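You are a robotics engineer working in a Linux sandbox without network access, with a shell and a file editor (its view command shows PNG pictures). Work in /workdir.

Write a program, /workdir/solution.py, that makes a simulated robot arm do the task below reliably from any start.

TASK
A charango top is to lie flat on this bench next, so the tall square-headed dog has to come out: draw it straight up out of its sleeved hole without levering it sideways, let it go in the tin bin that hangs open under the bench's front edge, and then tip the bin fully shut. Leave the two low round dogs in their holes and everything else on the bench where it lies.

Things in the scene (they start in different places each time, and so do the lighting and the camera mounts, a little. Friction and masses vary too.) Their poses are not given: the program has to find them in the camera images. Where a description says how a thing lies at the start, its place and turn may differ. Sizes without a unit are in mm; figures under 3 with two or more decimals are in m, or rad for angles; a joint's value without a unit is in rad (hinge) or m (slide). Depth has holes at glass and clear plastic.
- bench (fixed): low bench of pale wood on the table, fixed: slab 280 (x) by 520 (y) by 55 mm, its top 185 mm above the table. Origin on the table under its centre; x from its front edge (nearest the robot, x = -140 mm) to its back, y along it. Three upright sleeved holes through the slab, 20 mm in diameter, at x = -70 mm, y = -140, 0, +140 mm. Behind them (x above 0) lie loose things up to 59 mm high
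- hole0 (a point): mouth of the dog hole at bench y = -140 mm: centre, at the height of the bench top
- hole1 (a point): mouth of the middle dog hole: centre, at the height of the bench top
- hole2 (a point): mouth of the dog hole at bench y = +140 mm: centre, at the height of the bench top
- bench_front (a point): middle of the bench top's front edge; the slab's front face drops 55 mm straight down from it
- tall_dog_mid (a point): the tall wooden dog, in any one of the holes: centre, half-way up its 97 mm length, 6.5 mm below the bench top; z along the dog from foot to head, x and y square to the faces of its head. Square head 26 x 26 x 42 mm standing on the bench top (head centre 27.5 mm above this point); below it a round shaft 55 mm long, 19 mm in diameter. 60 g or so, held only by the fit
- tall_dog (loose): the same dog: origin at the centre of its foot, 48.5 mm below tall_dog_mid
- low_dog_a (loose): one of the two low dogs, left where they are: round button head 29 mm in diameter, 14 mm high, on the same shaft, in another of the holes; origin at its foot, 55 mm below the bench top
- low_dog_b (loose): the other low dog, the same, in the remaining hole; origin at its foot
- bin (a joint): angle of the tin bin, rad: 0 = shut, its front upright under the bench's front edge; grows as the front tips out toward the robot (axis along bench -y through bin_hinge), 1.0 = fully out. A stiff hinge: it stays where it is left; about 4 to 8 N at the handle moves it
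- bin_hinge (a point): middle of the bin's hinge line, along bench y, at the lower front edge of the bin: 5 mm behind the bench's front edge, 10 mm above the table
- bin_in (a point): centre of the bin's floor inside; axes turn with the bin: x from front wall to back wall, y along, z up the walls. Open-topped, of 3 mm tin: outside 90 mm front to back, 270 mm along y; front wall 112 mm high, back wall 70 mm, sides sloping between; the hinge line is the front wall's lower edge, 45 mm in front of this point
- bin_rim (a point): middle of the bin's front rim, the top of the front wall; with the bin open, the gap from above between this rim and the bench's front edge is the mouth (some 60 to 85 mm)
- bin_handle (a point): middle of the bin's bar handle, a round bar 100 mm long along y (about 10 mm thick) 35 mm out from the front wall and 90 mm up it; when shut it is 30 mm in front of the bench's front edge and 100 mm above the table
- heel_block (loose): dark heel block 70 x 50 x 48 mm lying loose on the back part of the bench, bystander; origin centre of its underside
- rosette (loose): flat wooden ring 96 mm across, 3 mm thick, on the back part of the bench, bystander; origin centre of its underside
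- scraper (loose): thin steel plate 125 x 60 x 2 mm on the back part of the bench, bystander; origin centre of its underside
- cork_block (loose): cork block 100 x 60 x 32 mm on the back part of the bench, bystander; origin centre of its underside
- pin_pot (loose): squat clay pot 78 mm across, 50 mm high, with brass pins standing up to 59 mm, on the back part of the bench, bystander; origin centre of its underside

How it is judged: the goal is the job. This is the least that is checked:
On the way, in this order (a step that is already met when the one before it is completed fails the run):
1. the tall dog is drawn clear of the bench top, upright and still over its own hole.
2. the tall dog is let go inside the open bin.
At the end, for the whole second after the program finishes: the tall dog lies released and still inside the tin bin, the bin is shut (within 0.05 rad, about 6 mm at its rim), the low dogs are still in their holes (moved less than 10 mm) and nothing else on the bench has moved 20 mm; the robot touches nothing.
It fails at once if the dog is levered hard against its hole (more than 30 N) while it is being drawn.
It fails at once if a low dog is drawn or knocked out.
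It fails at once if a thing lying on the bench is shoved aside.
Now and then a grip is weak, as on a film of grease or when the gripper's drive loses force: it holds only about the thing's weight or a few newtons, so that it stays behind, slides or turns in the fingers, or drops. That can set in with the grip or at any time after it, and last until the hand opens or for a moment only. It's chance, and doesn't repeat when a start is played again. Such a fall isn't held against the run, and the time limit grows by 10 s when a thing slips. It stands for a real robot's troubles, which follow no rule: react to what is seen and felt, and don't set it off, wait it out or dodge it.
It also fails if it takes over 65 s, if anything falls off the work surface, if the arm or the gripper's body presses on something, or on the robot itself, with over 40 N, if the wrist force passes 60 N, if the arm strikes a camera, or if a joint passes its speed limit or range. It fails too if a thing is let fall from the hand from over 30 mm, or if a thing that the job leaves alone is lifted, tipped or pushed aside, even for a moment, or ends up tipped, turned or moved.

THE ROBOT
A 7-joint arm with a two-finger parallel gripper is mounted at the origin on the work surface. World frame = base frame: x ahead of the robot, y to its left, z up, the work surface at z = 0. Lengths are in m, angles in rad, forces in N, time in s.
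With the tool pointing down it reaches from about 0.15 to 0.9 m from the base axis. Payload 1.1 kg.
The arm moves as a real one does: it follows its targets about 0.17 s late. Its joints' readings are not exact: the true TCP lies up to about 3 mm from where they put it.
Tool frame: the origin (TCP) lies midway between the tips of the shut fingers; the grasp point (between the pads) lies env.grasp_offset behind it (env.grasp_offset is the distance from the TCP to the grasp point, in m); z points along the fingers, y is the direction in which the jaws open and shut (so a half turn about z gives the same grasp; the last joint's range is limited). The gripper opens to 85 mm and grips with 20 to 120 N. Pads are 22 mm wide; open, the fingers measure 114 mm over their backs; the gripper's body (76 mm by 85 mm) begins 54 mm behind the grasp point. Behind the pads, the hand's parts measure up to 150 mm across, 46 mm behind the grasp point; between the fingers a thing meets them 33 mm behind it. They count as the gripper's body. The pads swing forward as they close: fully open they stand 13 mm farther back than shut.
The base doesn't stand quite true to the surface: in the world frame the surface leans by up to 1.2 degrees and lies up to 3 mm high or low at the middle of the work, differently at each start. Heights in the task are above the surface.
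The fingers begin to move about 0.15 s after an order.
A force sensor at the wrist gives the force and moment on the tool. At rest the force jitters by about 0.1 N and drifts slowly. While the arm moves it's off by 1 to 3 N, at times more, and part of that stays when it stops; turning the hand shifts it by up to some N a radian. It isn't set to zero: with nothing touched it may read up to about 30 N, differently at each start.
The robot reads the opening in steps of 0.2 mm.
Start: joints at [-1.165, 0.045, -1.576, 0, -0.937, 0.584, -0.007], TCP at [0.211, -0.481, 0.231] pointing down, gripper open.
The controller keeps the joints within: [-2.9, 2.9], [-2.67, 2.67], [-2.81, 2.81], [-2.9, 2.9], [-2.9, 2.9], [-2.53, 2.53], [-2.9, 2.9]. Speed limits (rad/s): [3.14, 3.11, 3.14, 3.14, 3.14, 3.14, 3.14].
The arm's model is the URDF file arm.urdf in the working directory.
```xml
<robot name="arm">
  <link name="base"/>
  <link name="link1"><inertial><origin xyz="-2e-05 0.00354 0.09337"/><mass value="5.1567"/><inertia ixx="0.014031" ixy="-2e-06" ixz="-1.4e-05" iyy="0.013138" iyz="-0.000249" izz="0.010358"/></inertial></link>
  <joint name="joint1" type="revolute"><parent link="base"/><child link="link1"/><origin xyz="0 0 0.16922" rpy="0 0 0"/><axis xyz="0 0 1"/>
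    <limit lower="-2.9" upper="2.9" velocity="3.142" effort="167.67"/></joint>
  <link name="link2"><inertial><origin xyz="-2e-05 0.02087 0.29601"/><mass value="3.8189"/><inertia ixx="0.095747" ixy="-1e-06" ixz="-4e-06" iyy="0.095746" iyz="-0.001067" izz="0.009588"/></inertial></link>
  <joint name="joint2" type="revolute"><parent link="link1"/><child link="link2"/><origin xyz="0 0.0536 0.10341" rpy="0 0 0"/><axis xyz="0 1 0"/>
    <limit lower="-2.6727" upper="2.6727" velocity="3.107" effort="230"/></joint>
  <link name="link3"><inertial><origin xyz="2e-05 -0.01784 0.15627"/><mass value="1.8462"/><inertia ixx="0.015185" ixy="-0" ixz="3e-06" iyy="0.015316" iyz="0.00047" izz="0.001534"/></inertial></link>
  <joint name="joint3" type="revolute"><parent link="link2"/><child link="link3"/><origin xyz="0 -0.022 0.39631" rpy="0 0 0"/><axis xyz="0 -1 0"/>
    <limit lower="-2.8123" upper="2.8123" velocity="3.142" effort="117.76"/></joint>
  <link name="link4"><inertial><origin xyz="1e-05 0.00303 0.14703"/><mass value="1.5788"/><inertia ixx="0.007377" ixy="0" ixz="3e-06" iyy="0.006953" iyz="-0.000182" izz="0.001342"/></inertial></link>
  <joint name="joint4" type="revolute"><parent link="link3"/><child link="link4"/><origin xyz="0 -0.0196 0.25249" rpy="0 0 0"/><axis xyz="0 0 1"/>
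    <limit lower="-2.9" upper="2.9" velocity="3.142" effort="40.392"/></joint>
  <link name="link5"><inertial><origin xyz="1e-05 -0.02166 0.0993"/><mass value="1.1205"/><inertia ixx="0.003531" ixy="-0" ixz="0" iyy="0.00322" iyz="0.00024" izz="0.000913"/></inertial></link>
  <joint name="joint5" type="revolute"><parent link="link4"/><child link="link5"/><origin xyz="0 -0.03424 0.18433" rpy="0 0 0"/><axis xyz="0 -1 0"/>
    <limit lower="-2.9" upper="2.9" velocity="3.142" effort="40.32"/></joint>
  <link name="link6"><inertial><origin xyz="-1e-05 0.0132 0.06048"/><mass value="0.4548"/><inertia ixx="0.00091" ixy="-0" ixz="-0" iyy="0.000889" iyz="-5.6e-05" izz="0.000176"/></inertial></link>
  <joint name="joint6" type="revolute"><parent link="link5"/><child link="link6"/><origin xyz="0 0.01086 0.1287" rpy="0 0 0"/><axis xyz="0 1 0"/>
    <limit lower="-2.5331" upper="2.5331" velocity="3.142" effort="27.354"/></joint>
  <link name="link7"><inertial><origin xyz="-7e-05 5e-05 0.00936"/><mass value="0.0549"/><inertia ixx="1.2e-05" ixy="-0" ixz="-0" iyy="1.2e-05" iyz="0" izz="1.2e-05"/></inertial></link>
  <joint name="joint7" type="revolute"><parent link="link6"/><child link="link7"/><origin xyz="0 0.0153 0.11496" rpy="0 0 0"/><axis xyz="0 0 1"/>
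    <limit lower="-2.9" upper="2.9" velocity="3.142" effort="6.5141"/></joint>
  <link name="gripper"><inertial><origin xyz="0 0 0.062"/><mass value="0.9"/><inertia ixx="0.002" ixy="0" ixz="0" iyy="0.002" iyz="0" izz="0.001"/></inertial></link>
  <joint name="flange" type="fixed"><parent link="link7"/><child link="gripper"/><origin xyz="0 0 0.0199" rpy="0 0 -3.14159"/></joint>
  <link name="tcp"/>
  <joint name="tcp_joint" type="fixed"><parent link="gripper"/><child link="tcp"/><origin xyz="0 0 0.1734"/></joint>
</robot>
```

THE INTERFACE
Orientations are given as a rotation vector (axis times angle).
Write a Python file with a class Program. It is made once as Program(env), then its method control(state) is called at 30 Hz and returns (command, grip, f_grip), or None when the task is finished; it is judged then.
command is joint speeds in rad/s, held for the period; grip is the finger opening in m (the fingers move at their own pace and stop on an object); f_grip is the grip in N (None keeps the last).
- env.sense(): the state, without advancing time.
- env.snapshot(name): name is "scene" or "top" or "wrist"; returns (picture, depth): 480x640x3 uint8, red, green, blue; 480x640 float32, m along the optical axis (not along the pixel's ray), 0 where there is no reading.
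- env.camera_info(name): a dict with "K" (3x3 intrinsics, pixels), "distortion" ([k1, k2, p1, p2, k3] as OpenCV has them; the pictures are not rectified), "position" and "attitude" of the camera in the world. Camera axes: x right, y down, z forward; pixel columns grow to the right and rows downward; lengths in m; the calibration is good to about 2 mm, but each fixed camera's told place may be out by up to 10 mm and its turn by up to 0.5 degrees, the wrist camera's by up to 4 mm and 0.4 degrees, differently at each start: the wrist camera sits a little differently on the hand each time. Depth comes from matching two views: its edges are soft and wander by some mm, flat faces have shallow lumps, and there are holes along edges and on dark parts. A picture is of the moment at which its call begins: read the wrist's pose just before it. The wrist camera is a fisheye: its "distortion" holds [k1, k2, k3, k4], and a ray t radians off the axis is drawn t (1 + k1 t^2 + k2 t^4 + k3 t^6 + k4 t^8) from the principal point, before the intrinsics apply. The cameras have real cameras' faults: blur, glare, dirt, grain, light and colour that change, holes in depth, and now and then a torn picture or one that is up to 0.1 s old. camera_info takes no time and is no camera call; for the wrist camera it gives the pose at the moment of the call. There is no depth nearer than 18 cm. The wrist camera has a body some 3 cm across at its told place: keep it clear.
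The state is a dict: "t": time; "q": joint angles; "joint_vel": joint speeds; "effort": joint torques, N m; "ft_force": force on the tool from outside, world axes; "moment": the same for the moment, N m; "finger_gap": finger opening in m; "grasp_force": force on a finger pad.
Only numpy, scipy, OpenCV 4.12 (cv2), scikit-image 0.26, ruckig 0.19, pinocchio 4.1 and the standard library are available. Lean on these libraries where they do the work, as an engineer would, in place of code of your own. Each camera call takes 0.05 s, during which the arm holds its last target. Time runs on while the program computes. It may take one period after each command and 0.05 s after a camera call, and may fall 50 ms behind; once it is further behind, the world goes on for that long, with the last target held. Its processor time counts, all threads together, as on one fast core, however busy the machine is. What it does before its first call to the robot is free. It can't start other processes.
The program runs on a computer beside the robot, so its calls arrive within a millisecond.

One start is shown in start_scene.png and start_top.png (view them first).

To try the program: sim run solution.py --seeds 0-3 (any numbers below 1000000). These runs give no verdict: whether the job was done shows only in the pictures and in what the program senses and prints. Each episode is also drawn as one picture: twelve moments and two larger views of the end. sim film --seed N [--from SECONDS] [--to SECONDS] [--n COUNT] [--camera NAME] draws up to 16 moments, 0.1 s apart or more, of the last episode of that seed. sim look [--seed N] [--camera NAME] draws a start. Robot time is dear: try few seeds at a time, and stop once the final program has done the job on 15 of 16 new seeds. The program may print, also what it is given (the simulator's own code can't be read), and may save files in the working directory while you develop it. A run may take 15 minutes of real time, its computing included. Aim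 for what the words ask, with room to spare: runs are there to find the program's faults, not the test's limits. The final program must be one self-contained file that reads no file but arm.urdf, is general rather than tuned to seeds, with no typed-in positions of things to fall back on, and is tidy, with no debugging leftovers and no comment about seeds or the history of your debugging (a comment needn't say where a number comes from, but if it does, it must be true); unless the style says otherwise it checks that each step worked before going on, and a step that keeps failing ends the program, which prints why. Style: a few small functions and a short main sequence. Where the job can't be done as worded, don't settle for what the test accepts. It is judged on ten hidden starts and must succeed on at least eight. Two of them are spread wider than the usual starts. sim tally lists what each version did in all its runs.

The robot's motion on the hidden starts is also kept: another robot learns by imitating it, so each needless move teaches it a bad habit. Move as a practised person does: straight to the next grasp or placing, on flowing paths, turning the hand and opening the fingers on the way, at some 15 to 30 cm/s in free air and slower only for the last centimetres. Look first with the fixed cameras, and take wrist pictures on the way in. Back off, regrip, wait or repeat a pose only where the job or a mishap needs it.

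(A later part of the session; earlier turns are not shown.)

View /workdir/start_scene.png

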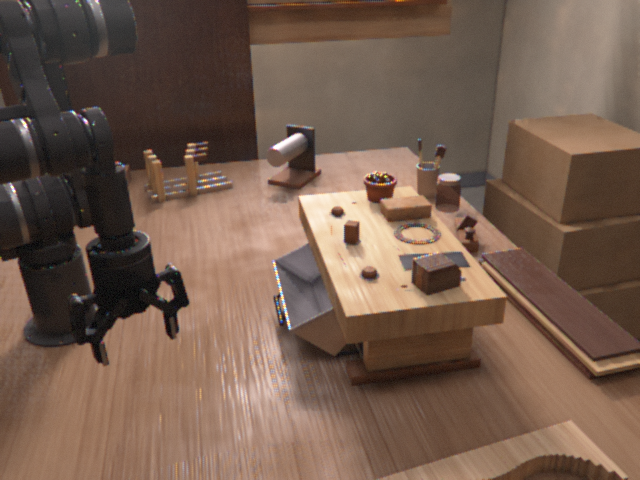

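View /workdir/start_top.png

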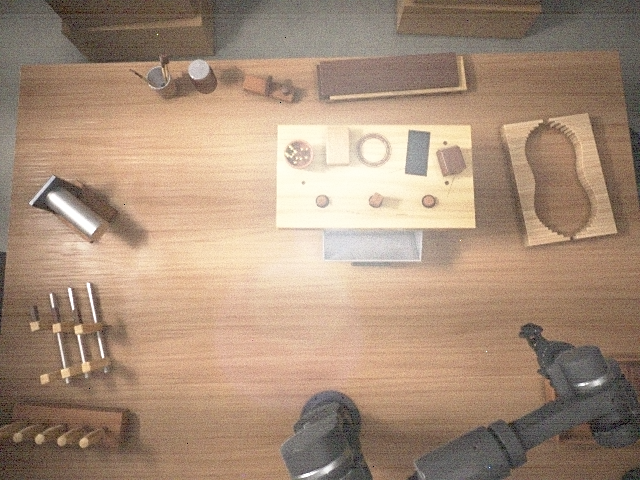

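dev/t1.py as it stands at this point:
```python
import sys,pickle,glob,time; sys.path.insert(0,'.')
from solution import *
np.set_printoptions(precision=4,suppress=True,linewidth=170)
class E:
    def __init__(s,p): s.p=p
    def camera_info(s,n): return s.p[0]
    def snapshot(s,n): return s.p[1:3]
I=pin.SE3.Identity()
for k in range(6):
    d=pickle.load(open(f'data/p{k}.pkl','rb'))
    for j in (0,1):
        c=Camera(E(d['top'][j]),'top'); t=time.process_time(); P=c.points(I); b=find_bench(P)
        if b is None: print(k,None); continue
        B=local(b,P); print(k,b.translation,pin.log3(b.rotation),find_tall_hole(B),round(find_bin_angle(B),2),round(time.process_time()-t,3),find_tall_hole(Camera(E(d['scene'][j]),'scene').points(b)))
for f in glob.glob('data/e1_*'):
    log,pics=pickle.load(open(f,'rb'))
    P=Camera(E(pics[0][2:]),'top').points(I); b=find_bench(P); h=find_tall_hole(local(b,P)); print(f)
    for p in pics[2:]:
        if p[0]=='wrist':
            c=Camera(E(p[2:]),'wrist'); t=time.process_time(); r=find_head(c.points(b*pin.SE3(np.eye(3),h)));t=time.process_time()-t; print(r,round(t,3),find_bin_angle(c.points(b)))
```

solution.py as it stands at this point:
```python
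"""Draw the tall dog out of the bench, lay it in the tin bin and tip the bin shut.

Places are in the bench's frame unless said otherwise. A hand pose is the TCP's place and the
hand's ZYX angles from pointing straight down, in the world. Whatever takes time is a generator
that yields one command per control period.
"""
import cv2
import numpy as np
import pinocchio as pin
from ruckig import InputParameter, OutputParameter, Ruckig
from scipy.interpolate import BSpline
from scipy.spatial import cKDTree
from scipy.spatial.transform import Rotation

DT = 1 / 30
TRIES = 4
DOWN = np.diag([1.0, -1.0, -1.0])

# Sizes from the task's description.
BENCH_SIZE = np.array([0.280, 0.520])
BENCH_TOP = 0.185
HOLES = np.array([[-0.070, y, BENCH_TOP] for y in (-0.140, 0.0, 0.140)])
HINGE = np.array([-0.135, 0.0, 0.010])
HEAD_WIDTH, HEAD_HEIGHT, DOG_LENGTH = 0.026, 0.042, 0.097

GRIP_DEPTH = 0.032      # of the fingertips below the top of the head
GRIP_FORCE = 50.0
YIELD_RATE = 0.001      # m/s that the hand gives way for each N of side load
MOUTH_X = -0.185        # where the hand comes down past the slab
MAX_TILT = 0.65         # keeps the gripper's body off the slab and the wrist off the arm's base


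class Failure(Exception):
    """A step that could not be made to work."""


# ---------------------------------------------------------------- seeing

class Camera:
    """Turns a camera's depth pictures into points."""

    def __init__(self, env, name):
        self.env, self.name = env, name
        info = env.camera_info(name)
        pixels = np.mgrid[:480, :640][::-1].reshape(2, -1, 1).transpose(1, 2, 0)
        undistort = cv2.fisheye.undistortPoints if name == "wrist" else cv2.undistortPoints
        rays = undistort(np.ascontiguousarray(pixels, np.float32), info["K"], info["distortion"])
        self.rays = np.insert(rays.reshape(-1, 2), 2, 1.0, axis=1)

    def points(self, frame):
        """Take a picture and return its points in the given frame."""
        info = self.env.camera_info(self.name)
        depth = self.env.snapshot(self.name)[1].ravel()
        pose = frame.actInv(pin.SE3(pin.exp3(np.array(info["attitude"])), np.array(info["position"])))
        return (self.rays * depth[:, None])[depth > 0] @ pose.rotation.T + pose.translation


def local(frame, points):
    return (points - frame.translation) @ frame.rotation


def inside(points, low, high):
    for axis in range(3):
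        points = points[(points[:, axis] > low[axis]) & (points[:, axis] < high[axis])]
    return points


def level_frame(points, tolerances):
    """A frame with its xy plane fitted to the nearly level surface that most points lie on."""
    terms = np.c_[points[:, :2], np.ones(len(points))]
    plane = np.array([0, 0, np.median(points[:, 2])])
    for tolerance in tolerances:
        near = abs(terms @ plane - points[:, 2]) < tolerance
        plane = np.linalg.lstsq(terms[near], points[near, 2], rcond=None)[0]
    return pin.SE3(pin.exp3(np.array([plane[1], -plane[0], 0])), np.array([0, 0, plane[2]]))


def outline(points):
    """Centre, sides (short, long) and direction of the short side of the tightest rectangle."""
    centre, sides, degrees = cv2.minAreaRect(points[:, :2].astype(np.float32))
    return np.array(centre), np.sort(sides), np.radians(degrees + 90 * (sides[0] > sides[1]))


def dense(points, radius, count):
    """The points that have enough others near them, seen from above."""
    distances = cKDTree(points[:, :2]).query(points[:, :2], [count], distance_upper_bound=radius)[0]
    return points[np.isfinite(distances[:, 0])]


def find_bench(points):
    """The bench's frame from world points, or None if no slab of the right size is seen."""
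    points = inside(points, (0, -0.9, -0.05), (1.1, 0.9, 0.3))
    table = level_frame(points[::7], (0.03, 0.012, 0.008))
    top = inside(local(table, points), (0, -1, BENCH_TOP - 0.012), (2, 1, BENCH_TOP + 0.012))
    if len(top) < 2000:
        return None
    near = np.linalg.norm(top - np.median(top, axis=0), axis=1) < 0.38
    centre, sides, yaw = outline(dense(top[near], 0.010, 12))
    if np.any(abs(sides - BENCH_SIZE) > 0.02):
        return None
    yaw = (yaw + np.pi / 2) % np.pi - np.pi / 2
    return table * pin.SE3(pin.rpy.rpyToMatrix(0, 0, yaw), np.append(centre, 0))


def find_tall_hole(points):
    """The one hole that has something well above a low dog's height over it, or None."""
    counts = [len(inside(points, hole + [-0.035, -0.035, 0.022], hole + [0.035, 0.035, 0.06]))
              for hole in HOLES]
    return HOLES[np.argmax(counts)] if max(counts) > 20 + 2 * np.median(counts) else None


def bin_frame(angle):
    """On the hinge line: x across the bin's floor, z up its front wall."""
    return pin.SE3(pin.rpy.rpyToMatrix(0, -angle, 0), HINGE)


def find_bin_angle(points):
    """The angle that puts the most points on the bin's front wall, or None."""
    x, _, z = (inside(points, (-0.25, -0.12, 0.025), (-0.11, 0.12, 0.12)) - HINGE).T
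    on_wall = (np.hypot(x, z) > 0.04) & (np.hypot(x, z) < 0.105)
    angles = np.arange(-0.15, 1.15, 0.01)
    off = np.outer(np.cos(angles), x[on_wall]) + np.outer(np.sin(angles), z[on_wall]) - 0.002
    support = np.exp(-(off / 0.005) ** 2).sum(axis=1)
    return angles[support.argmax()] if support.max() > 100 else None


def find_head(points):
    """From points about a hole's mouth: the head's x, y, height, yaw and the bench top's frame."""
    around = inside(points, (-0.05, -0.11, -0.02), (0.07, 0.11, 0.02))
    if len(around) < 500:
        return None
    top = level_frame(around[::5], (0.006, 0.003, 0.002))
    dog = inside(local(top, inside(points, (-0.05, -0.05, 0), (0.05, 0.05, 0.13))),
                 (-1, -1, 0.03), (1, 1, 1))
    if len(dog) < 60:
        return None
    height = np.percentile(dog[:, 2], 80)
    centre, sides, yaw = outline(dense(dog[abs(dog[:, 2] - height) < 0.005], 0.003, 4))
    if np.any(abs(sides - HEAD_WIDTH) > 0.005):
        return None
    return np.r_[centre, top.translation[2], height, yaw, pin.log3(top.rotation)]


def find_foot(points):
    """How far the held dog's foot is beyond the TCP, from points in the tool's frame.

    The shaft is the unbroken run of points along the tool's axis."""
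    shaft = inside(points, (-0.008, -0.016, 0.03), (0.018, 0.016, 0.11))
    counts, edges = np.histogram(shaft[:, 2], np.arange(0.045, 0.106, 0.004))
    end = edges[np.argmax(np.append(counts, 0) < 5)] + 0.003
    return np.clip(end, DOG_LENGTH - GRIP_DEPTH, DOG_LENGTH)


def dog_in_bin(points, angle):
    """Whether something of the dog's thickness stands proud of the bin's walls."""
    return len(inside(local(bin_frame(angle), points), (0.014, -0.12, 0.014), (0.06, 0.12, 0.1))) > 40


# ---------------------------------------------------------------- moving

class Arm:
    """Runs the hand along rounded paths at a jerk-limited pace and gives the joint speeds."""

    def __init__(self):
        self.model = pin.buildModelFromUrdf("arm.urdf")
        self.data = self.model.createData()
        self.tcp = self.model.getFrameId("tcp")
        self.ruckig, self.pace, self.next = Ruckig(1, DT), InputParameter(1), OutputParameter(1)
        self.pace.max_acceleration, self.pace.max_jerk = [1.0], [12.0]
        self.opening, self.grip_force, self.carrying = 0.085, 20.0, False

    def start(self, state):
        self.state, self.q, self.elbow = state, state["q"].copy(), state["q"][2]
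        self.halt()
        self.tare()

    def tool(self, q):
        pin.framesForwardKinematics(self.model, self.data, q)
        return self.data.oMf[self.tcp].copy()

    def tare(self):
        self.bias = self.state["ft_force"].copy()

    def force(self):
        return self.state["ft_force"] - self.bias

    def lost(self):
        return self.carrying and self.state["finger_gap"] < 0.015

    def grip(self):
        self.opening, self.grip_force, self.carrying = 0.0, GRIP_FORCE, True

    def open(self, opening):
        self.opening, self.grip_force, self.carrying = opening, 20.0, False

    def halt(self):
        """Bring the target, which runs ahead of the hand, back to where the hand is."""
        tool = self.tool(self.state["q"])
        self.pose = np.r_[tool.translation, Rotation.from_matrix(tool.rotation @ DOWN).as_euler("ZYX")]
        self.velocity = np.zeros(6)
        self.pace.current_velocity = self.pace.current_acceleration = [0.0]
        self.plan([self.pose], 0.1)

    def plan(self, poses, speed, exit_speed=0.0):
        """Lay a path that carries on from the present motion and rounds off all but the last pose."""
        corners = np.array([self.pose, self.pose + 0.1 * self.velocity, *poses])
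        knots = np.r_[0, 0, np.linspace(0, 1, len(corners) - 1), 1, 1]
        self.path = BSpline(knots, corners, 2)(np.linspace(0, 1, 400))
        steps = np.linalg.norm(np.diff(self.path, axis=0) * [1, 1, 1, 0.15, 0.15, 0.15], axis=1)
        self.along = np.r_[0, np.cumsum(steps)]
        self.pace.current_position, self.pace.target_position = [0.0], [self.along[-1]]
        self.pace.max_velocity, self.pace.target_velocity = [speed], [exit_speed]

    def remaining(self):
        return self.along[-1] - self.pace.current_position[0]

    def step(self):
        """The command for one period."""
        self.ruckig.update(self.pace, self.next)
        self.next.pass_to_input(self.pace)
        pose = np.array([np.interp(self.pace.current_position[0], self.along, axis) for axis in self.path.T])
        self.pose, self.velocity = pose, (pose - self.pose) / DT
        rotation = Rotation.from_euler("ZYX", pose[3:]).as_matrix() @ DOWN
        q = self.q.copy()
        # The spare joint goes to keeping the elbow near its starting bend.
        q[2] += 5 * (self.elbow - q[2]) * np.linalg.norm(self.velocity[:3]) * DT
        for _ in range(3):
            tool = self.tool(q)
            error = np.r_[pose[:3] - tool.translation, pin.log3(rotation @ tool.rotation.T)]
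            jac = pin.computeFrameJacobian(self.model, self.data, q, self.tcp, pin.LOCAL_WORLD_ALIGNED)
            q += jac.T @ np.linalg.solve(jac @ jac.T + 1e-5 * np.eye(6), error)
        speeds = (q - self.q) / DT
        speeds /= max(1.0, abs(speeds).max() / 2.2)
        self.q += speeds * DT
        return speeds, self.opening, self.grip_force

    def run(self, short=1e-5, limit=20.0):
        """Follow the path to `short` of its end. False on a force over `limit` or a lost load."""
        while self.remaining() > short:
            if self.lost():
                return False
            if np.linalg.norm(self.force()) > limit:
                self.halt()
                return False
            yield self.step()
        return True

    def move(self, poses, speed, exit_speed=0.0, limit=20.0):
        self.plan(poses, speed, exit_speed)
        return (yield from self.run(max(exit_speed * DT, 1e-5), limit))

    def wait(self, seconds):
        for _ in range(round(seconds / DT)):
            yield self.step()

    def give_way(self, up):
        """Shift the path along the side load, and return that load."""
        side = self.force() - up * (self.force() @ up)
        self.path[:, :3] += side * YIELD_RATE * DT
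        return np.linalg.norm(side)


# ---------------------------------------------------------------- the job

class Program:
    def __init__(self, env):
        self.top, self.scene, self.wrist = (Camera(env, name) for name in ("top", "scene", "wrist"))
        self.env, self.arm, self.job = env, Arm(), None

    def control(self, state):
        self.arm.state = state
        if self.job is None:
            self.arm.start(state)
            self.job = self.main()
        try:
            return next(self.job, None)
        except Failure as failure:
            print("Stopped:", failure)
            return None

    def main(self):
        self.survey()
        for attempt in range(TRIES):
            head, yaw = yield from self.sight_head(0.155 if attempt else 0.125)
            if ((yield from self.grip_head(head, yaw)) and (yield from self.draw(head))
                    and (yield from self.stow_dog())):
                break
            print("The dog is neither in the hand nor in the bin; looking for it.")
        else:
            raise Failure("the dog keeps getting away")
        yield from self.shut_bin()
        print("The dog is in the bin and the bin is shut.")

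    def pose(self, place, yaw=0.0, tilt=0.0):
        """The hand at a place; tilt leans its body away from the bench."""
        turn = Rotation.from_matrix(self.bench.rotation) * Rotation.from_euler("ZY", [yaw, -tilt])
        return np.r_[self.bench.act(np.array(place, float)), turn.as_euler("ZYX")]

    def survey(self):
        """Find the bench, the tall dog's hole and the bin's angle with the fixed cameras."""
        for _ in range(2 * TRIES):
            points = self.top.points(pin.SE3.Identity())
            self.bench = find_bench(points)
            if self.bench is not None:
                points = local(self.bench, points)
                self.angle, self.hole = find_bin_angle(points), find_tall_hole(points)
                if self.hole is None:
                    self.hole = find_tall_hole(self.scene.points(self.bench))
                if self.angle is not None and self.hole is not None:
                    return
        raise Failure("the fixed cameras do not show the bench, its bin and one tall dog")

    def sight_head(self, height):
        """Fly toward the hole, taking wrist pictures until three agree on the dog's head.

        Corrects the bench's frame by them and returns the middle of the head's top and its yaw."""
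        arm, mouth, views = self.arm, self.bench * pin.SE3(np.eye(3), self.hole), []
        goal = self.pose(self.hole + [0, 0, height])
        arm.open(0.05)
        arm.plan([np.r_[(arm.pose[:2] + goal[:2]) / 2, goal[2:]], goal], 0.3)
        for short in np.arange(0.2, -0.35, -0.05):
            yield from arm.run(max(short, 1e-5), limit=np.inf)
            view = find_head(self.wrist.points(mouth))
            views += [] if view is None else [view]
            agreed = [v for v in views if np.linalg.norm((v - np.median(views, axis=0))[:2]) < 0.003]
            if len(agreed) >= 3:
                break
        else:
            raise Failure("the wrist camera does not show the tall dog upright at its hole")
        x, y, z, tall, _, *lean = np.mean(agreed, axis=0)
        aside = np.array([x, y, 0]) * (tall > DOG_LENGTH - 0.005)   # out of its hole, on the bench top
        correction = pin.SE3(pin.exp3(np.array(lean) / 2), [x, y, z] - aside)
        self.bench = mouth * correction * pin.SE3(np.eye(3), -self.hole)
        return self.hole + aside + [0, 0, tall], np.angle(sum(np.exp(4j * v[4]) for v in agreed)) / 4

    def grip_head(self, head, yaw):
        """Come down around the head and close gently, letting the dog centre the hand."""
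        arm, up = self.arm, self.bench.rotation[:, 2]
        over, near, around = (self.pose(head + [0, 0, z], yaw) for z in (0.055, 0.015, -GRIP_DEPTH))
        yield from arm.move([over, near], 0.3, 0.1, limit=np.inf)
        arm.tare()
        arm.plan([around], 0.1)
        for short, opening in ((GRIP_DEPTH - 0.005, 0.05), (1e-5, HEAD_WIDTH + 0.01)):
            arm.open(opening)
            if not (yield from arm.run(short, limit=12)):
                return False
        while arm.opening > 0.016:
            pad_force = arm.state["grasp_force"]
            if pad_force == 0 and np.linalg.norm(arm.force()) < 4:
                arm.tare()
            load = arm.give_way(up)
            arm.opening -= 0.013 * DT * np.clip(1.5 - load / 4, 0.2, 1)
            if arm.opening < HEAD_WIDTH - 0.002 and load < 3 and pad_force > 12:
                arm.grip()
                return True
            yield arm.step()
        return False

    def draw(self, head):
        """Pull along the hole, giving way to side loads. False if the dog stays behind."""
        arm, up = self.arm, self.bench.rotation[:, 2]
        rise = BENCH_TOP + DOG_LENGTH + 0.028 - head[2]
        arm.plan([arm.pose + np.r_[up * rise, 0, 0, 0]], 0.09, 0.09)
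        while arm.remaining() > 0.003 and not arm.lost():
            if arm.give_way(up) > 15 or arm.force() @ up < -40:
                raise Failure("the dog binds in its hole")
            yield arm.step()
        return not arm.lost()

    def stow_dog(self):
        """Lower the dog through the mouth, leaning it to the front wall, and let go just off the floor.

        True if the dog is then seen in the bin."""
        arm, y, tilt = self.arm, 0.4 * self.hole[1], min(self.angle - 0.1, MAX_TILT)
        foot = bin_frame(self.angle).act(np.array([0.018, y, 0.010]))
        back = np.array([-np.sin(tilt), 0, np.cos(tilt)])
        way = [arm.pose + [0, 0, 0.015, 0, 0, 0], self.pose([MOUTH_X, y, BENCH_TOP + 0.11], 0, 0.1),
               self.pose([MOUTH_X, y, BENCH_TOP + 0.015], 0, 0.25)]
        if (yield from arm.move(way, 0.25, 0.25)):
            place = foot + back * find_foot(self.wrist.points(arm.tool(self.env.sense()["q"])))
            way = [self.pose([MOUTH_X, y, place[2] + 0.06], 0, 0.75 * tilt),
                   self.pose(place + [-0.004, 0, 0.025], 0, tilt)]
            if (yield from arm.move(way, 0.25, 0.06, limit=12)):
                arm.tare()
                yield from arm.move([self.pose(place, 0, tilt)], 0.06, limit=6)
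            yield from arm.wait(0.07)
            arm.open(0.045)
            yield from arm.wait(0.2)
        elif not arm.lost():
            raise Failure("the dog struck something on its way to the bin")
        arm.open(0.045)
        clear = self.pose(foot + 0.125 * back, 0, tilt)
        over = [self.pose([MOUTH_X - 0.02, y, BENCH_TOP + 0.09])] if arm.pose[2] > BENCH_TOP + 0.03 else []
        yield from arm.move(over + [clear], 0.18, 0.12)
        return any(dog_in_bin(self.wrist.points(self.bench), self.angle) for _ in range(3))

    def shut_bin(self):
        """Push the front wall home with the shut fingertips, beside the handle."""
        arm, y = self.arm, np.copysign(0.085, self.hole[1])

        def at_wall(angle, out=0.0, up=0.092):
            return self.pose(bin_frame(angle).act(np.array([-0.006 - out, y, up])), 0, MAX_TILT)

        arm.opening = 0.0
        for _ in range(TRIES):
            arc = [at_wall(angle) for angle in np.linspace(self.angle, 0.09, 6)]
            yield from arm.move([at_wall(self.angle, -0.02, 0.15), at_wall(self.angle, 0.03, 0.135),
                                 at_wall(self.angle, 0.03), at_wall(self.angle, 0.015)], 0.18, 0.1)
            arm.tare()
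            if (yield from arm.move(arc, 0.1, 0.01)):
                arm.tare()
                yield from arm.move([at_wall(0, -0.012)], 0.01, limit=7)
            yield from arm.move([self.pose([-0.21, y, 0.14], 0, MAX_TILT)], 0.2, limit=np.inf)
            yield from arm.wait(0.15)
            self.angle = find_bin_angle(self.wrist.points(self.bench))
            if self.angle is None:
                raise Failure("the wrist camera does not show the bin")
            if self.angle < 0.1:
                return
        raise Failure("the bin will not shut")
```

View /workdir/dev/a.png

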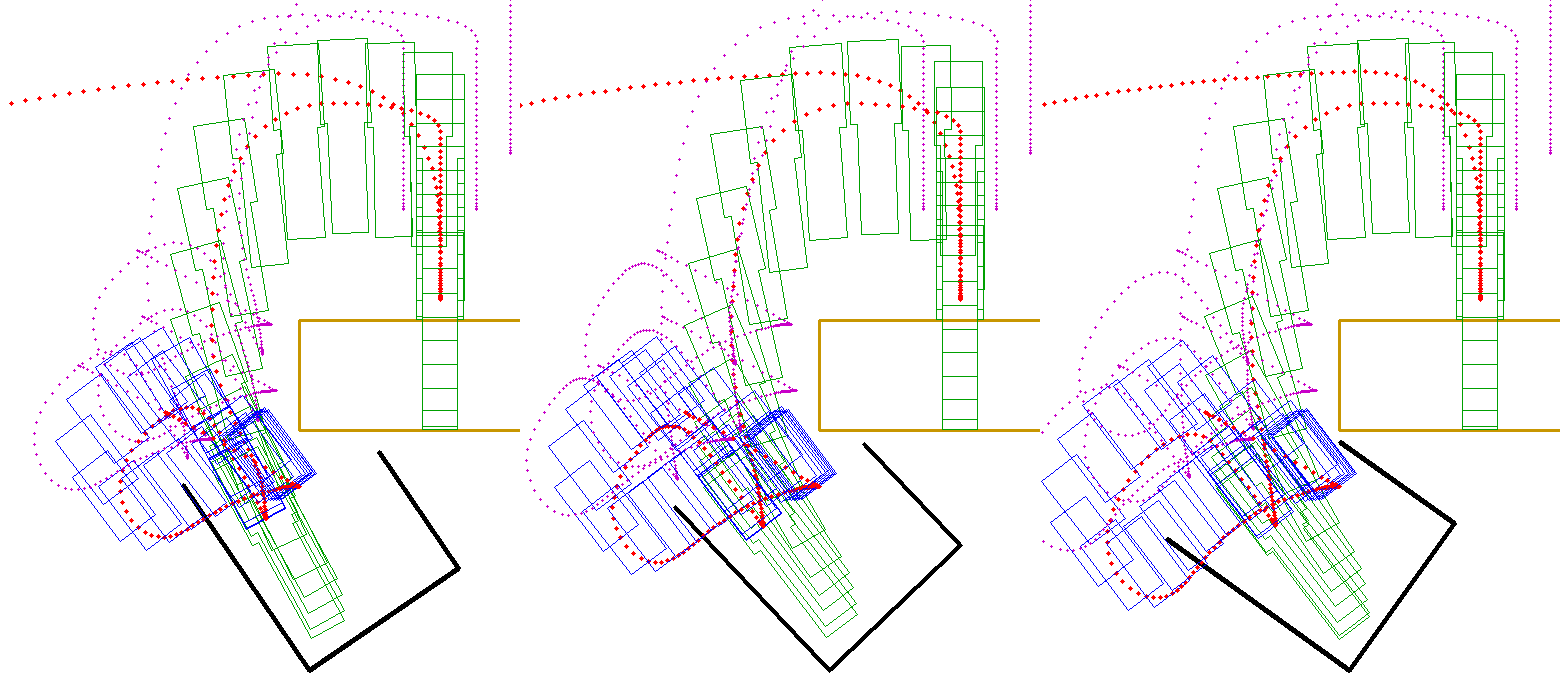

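```bash
cd /workdir; cat > dev/t3.py <<'E'
import sys,pickle,glob; sys.path.insert(0,'.')
from solution import *
class E:
    def __init__(s,p): s.p=p
    def camera_info(s,n): return s.p[0]
    def snapshot(s,n): return s.p[1:3]
r=[]
for f in sys.argv[1:]:
    log,pics=pickle.load(open(f'data/{f}.pkl','rb'))
    p=[p for p in pics if p[1]=='<genexpr>'][0]
    b=pin.SE3(log[-1]['bench']); ang=log[20]['angle']
    P=Camera(E(p[2:]),'wrist').points(b); B=local(bin_frame(ang),P)
    a=np.zeros((400,400,3),np.uint8);c=np.zeros((400,560,3),np.uint8)
    for h in B[abs(B[:,1])<.12]: cv2.circle(a,(int(100+h[0]*2500),int(370-h[2]*2500)),0,(255,255,255),-1)
    cv2.polylines(a,[np.array([[100,90],[100,370],[325,370],[325,195]])],False,(0,255,0))
    for h in inside(B,(.014,-.12,.014),(.06,.12,.1)): cv2.circle(c,(int(280-h[1]*2000),int(370-h[2]*2500)),1,(255,255,255),-1)
    r.append(cv2.resize(np.hstack([cv2.resize(p[3][130:330,190:450,::-1],None,fx=2,fy=2),a,c]),None,fx=.6,fy=.6,interpolation=cv2.INTER_AREA))
    print(f,dog_in_bin(P,ang))
cv2.imwrite('dev/a.png',np.vstack([np.hstack(r[i:i+2]) for i in range(0,len(r),2)]))
E
python dev/t3.py f2_411 f3_11313 f3_959 f4_2769 c_2730 c_2132 c_3845 c_3896
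```

View /workdir/dev/a.png

View /workdir/pics/film_34_22.png

View /workdir/pics/film_34_23.png

```text
f2_411 True
f3_11313 True
f3_959 True
f4_2769 True
c_2730 True
c_2132 True
c_3845 True
c_3896 True
```

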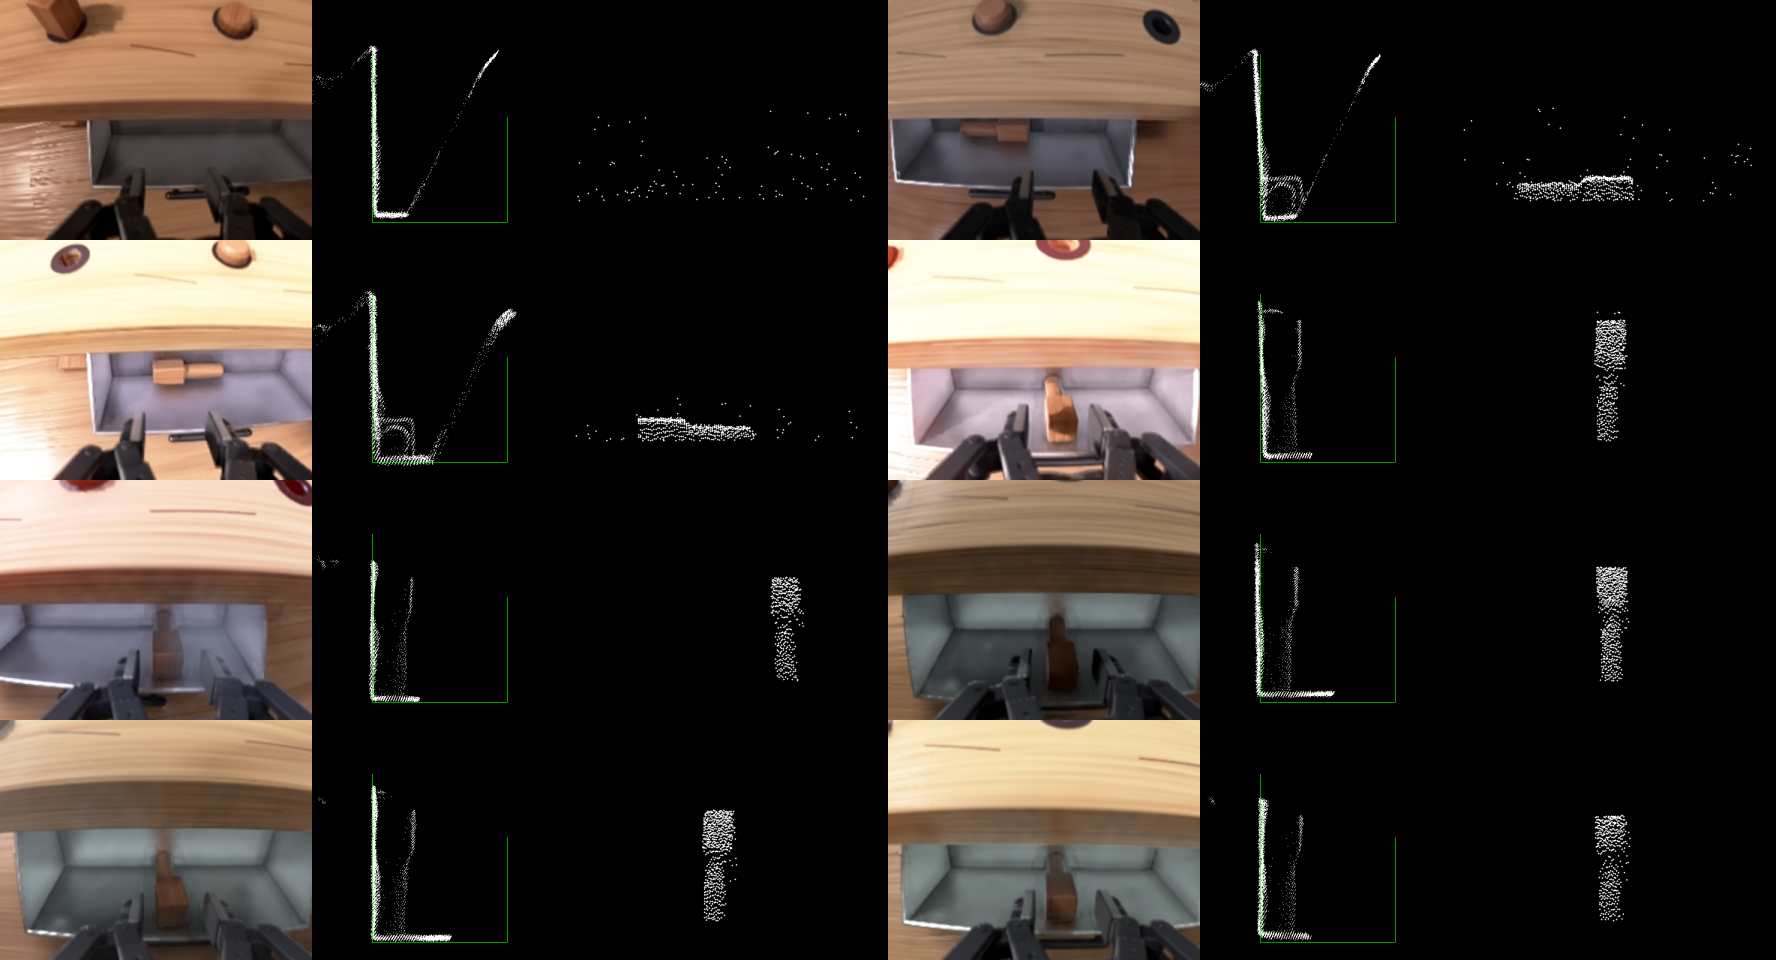

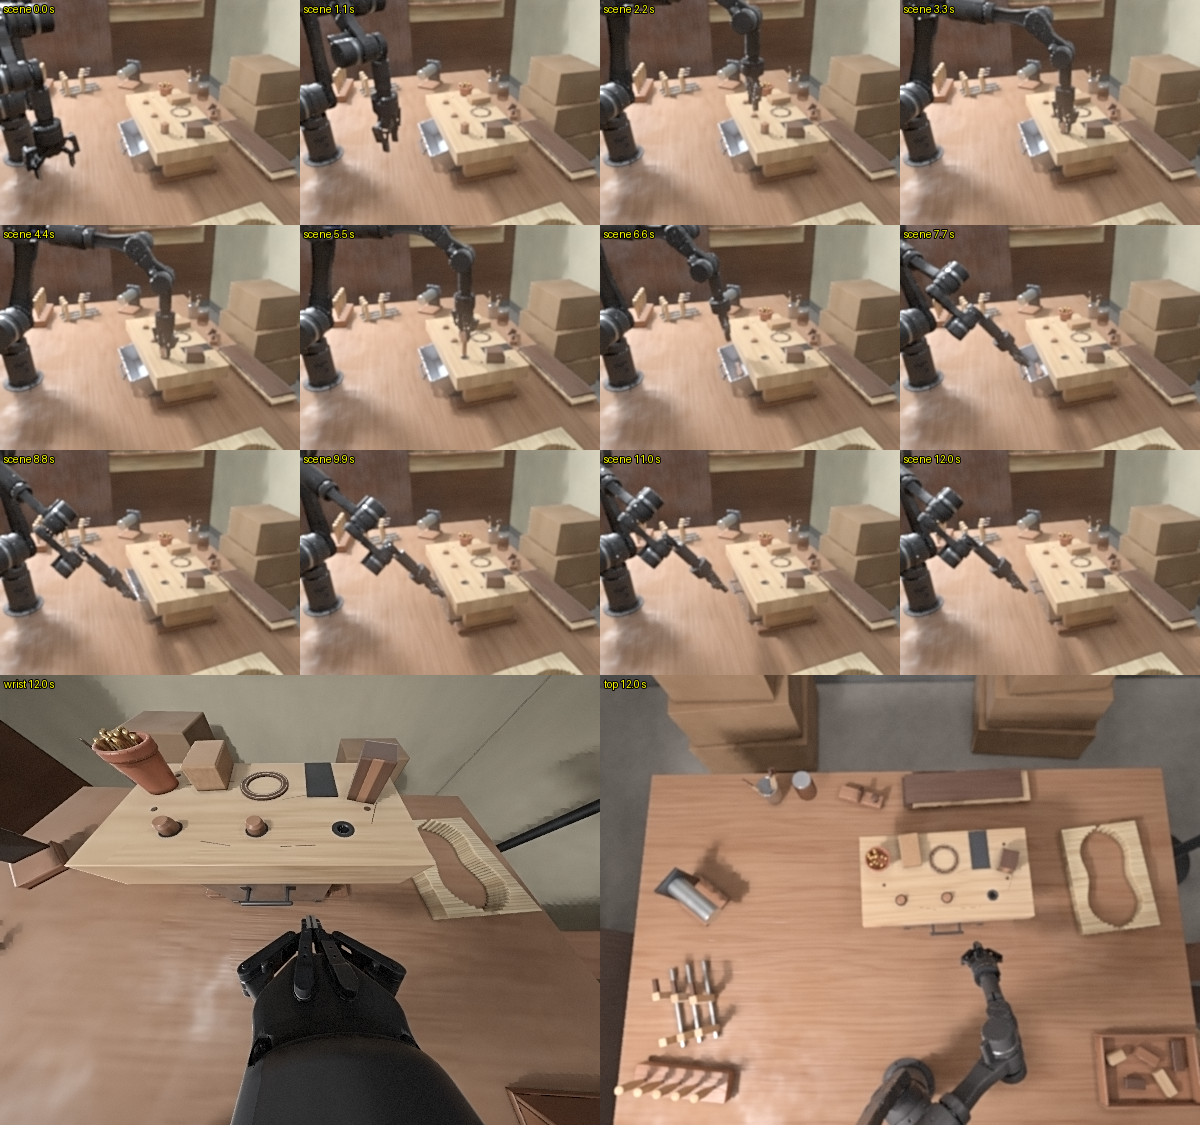

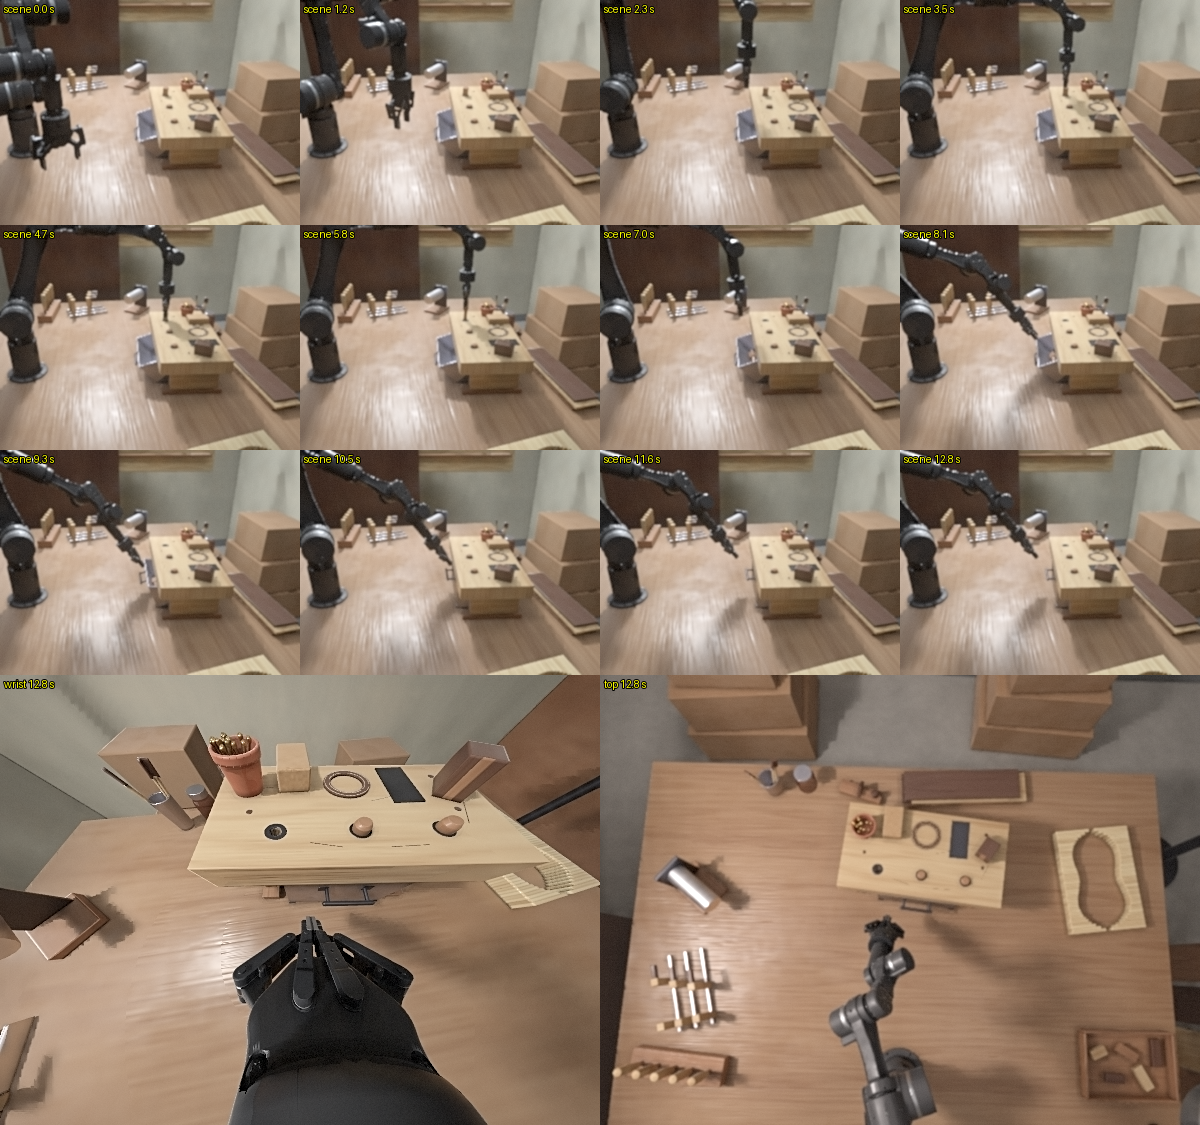

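```bash
cd /workdir; python - <<'E'
s=open('solution.py').read()
s=s.replace('''    """The points that have enough others near them, seen from above."""
    distances = cKDTree(points[:, :2]).query(points[:, :2], [count], distance_upper_bound=radius)[0]
    return points[np.isfinite(distances[:, 0])]
''','''    """The points that have enough others near them: drops the strays along depth edges."""
    distances = cKDTree(points).query(points, [count], distance_upper_bound=radius)[0]
    return points[np.isfinite(distances[:, 0])]


def largest_patch(points, cell):
    """The largest group of points whose cells, seen from above, touch one another."""
    cells = tuple(((points - points.min(axis=0))[:, :2] / cell).astype(int).T)
    grid = np.zeros(np.max(cells, axis=1) + 1, bool)
    grid[cells] = True
    labels = ndimage.label(grid, np.ones((3, 3)))[0][cells]
    return points[labels == np.bincount(labels).argmax()]
''')
s=s.replace("from scipy.interpolate","from scipy import ndimage\nfrom scipy.interpolate")
s=s.replace('''    near = np.linalg.norm(top - np.median(top, axis=0), axis=1) < 0.38
    centre, sides, yaw = outline(dense(top[near], 0.010, 12))
''','''    centre, sides, yaw = outline(largest_patch(dense(top[:, :2], 0.010, 12), 0.03))
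''')
s=s.replace("dense(dog[abs(dog[:, 2] - height) < 0.005], 0.003, 4)","dense(dog[abs(dog[:, 2] - height) < 0.005, :2], 0.003, 4)")
s=s.replace('''    return len(inside(local(bin_frame(angle), points), (0.014, -0.12, 0.014), (0.06, 0.12, 0.1))) > 40
''','''    proud = inside(local(bin_frame(angle), points), (0.014, -0.125, 0.014), (0.06, 0.125, 0.1))
    return len(dense(proud, 0.005, 12)) > 80
''')
s=s.replace('''            arm.opening -= 0.013 * DT * np.clip(1.5 - load / 4, 0.2, 1)
''','''            off_centre = load > 4 or (pad_force > 0 and arm.opening > HEAD_WIDTH)
            arm.opening -= (0.004 if off_centre else 0.013) * DT
''')
a=s.index('    def stow_dog'); b=s.index('    def shut_bin')
s=s[:a]+'''    def stow_dog(self):
        """Lower the dog through the mouth, leaning it to the front wall, and let go just off the floor.

        True if the dog is then seen in the bin, where it may also have fallen from a weak grip."""
        arm, y, tilt = self.arm, 0.4 * self.hole[1], min(self.angle - 0.1, MAX_TILT)
        foot = bin_frame(self.angle).act(np.array([0.018, y, 0.010]))
        back = np.array([-np.sin(tilt), 0, np.cos(tilt)])
        clear = self.pose(foot + 0.125 * back, 0, tilt)
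        way = [arm.pose + [0, 0, 0.015, 0, 0, 0], self.pose([MOUTH_X, y, BENCH_TOP + 0.11], 0, 0.1),
               self.pose([MOUTH_X, y, BENCH_TOP + 0.015], 0, 0.25)]
        if (yield from arm.move(way, 0.25, 0.25)):
            place = foot + back * find_foot(self.wrist.points(arm.tool(self.env.sense()["q"])))
            way = [self.pose([MOUTH_X, y, place[2] + 0.06], 0, 0.75 * tilt),
                   self.pose(place + [-0.004, 0, 0.025], 0, tilt)]
            if (yield from arm.move(way, 0.25, 0.06, limit=12)):
                arm.tare()
                yield from arm.move([self.pose(place, 0, tilt)], 0.06, limit=6)
        elif not arm.lost():
            raise Failure("the dog struck something on its way to the bin")
        if arm.lost():
            arm.open(0.045)
            yield from arm.move([np.r_[clear[:2], arm.pose[2:]], clear], 0.25)
            yield from arm.wait(0.25)
        else:
            yield from arm.wait(0.07)
            arm.open(0.045)
            yield from arm.wait(0.2)
            yield from arm.move([clear], 0.18, 0.12)
        return any(dog_in_bin(self.wrist.points(self.bench), self.angle) for _ in range(3))

'''+s[b:]
s=s.replace("if self.angle < 0.1:","if self.angle < 0.12:")
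open('solution.py','w').write(s)
E
cat > dev/t4.py <<'E'
import sys,pickle,glob,time; sys.path.insert(0,'.')
import solution as S
from solution import *
np.set_printoptions(precision=3,suppress=True,linewidth=170)
class E:
    def __init__(s,p): s.p=p
    def camera_info(s,n): return s.p[0]
    def snapshot(s,n): return s.p[1:3]
I=pin.SE3.Identity(); o=S.outline; last=[]
def spy(p): r=o(p); last[:]=[len(p),r[1]]; return r
S.outline=spy
for f in sorted(glob.glob('data/[abcf]*_*.pkl')):
    log,pics=pickle.load(open(f,'rb'))
    P=Camera(E(pics[0][2:]),'top').points(I); b=find_bench(P); B=local(b,P)
    cnt=[len(inside(B, hole + [-0.035, -0.035, 0.022], hole + [0.035, 0.035, 0.06])) for hole in HOLES]
    out=[]
    for p in pics:
        if p[1]=='<genexpr>':
            Q=Camera(E(p[2:]),'wrist').points(pin.SE3(log[-1]['bench']))
            out.append(len(dense(inside(local(bin_frame(log[20]['angle']), Q), (0.014, -0.125, 0.014), (0.06, 0.125, 0.1)),.005,12)))
    print(f,b.translation[:2],round(pin.log3(b.rotation)[2],2),last,cnt,sum(p[1]=='survey' for p in pics),sum(p[1]=='sight_head' for p in pics),out)
for k in range(6):
    d=pickle.load(open(f'data/p{k}.pkl','rb'))
    b=find_bench(Camera(E(d['scene'][0]),'scene').points(I)); print(last,b is None)
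print(dense(np.zeros((0,3)),.1,3), dense(np.zeros((2,3)),.1,3))
E
python dev/t4.py
```

```text
data/a_10169.pkl [0.705 0.063] -0.15 [16252, array([0.283, 0.521])] [100, 2, 0] 1 3 []
data/a_2556.pkl [0.644 0.042] 0.14 [15751, array([0.278, 0.513])] [0, 93, 0] 1 3 []
data/b_1419.pkl [0.661 0.128] -0.06 [15848, array([0.279, 0.515])] [98, 0, 0] 1 3 []
data/b_2226.pkl [ 0.665 -0.026] -0.14 [15646, array([0.283, 0.511])] [0, 91, 0] 1 3 []
data/b_397.pkl [ 0.719 -0.018] 0.04 [15883, array([0.283, 0.526])] [0, 0, 98] 1 3 []
data/b_4558.pkl [ 0.66  -0.006] 0.08 [15731, array([0.28, 0.52])] [0, 92, 0] 1 3 []
data/b_5066.pkl [0.665 0.13 ] 0.09 [16444, array([0.285, 0.519])] [125, 0, 0] 1 3 []
data/b_771.pkl [0.699 0.132] -0.07 [15974, array([0.282, 0.515])] [0, 0, 114] 1 3 []
data/b_8689.pkl [ 0.679 -0.005] -0.13 [15733, array([0.284, 0.524])] [92, 0, 0] 1 3 []
data/b_891.pkl [ 0.645 -0.152] -0.02 [16341, array([0.282, 0.521])] [121, 0, 0] 1 4 []
data/c_1615.pkl [0.664 0.004] 0.11 [16104, array([0.283, 0.52 ])] [100, 0, 0] 1 4 [519]
data/c_2132.pkl [0.672 0.141] -0.1 [16010, array([0.281, 0.52 ])] [0, 118, 0] 1 3 [561]
data/c_2730.pkl [0.65 0.16] -0.13 [15907, array([0.285, 0.519])] [66, 0, 0] 1 3 [316]
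data/c_2765.pkl [ 0.702 -0.041] -0.05 [16242, array([0.284, 0.52 ])] [0, 0, 99] 1 3 [361]
data/c_3680.pkl [ 0.688 -0.11 ] -0.13 [14309, array([0.286, 0.518])] [0, 0, 81] 1 3 [557]
data/c_3845.pkl [ 0.624 -0.127] -0.05 [16096, array([0.282, 0.523])] [0, 115, 0] 1 3 [529]
data/c_3896.pkl [0.681 0.13 ] -0.06 [15999, array([0.279, 0.515])] [0, 81, 0] 1 3 [340]
data/c_6226.pkl [ 0.671 -0.06 ] -0.12 [15720, array([0.281, 0.516])] [97, 0, 0] 1 3 [364]
data/f1_1360.pkl [ 0.653 -0.083] 0.01 [16164, array([0.277, 0.518])] [73, 0, 0] 1 12 [423]
data/f2_411.pkl [0.641 0.132] -0.12 [16607, array([0.282, 0.515])] [0, 0, 109] 1 3 [0]
data/f3_11313.pkl [ 0.649 -0.126] 0.04 [16722, array([0.282, 0.523])] [125, 0, 0] 1 4 [494]
data/f3_959.pkl [ 0.714 -0.069] -0.14 [15610, array([0.289, 0.521])] [0, 0, 111] 1 3 [513]
data/f4_2769.pkl [0.696 0.075] 0.0 [16042, array([0.283, 0.523])] [0, 99, 0] 1 3 [498]
[9324, array([0.283, 0.498])] True
[10751, array([0.282, 0.495])] True
[10541, array([0.275, 0.506])] False
[8878, array([0.281, 0.504])] False
[11654, array([0.284, 0.499])] True
[7663, array([0.275, 0.501])] False
[] []
```

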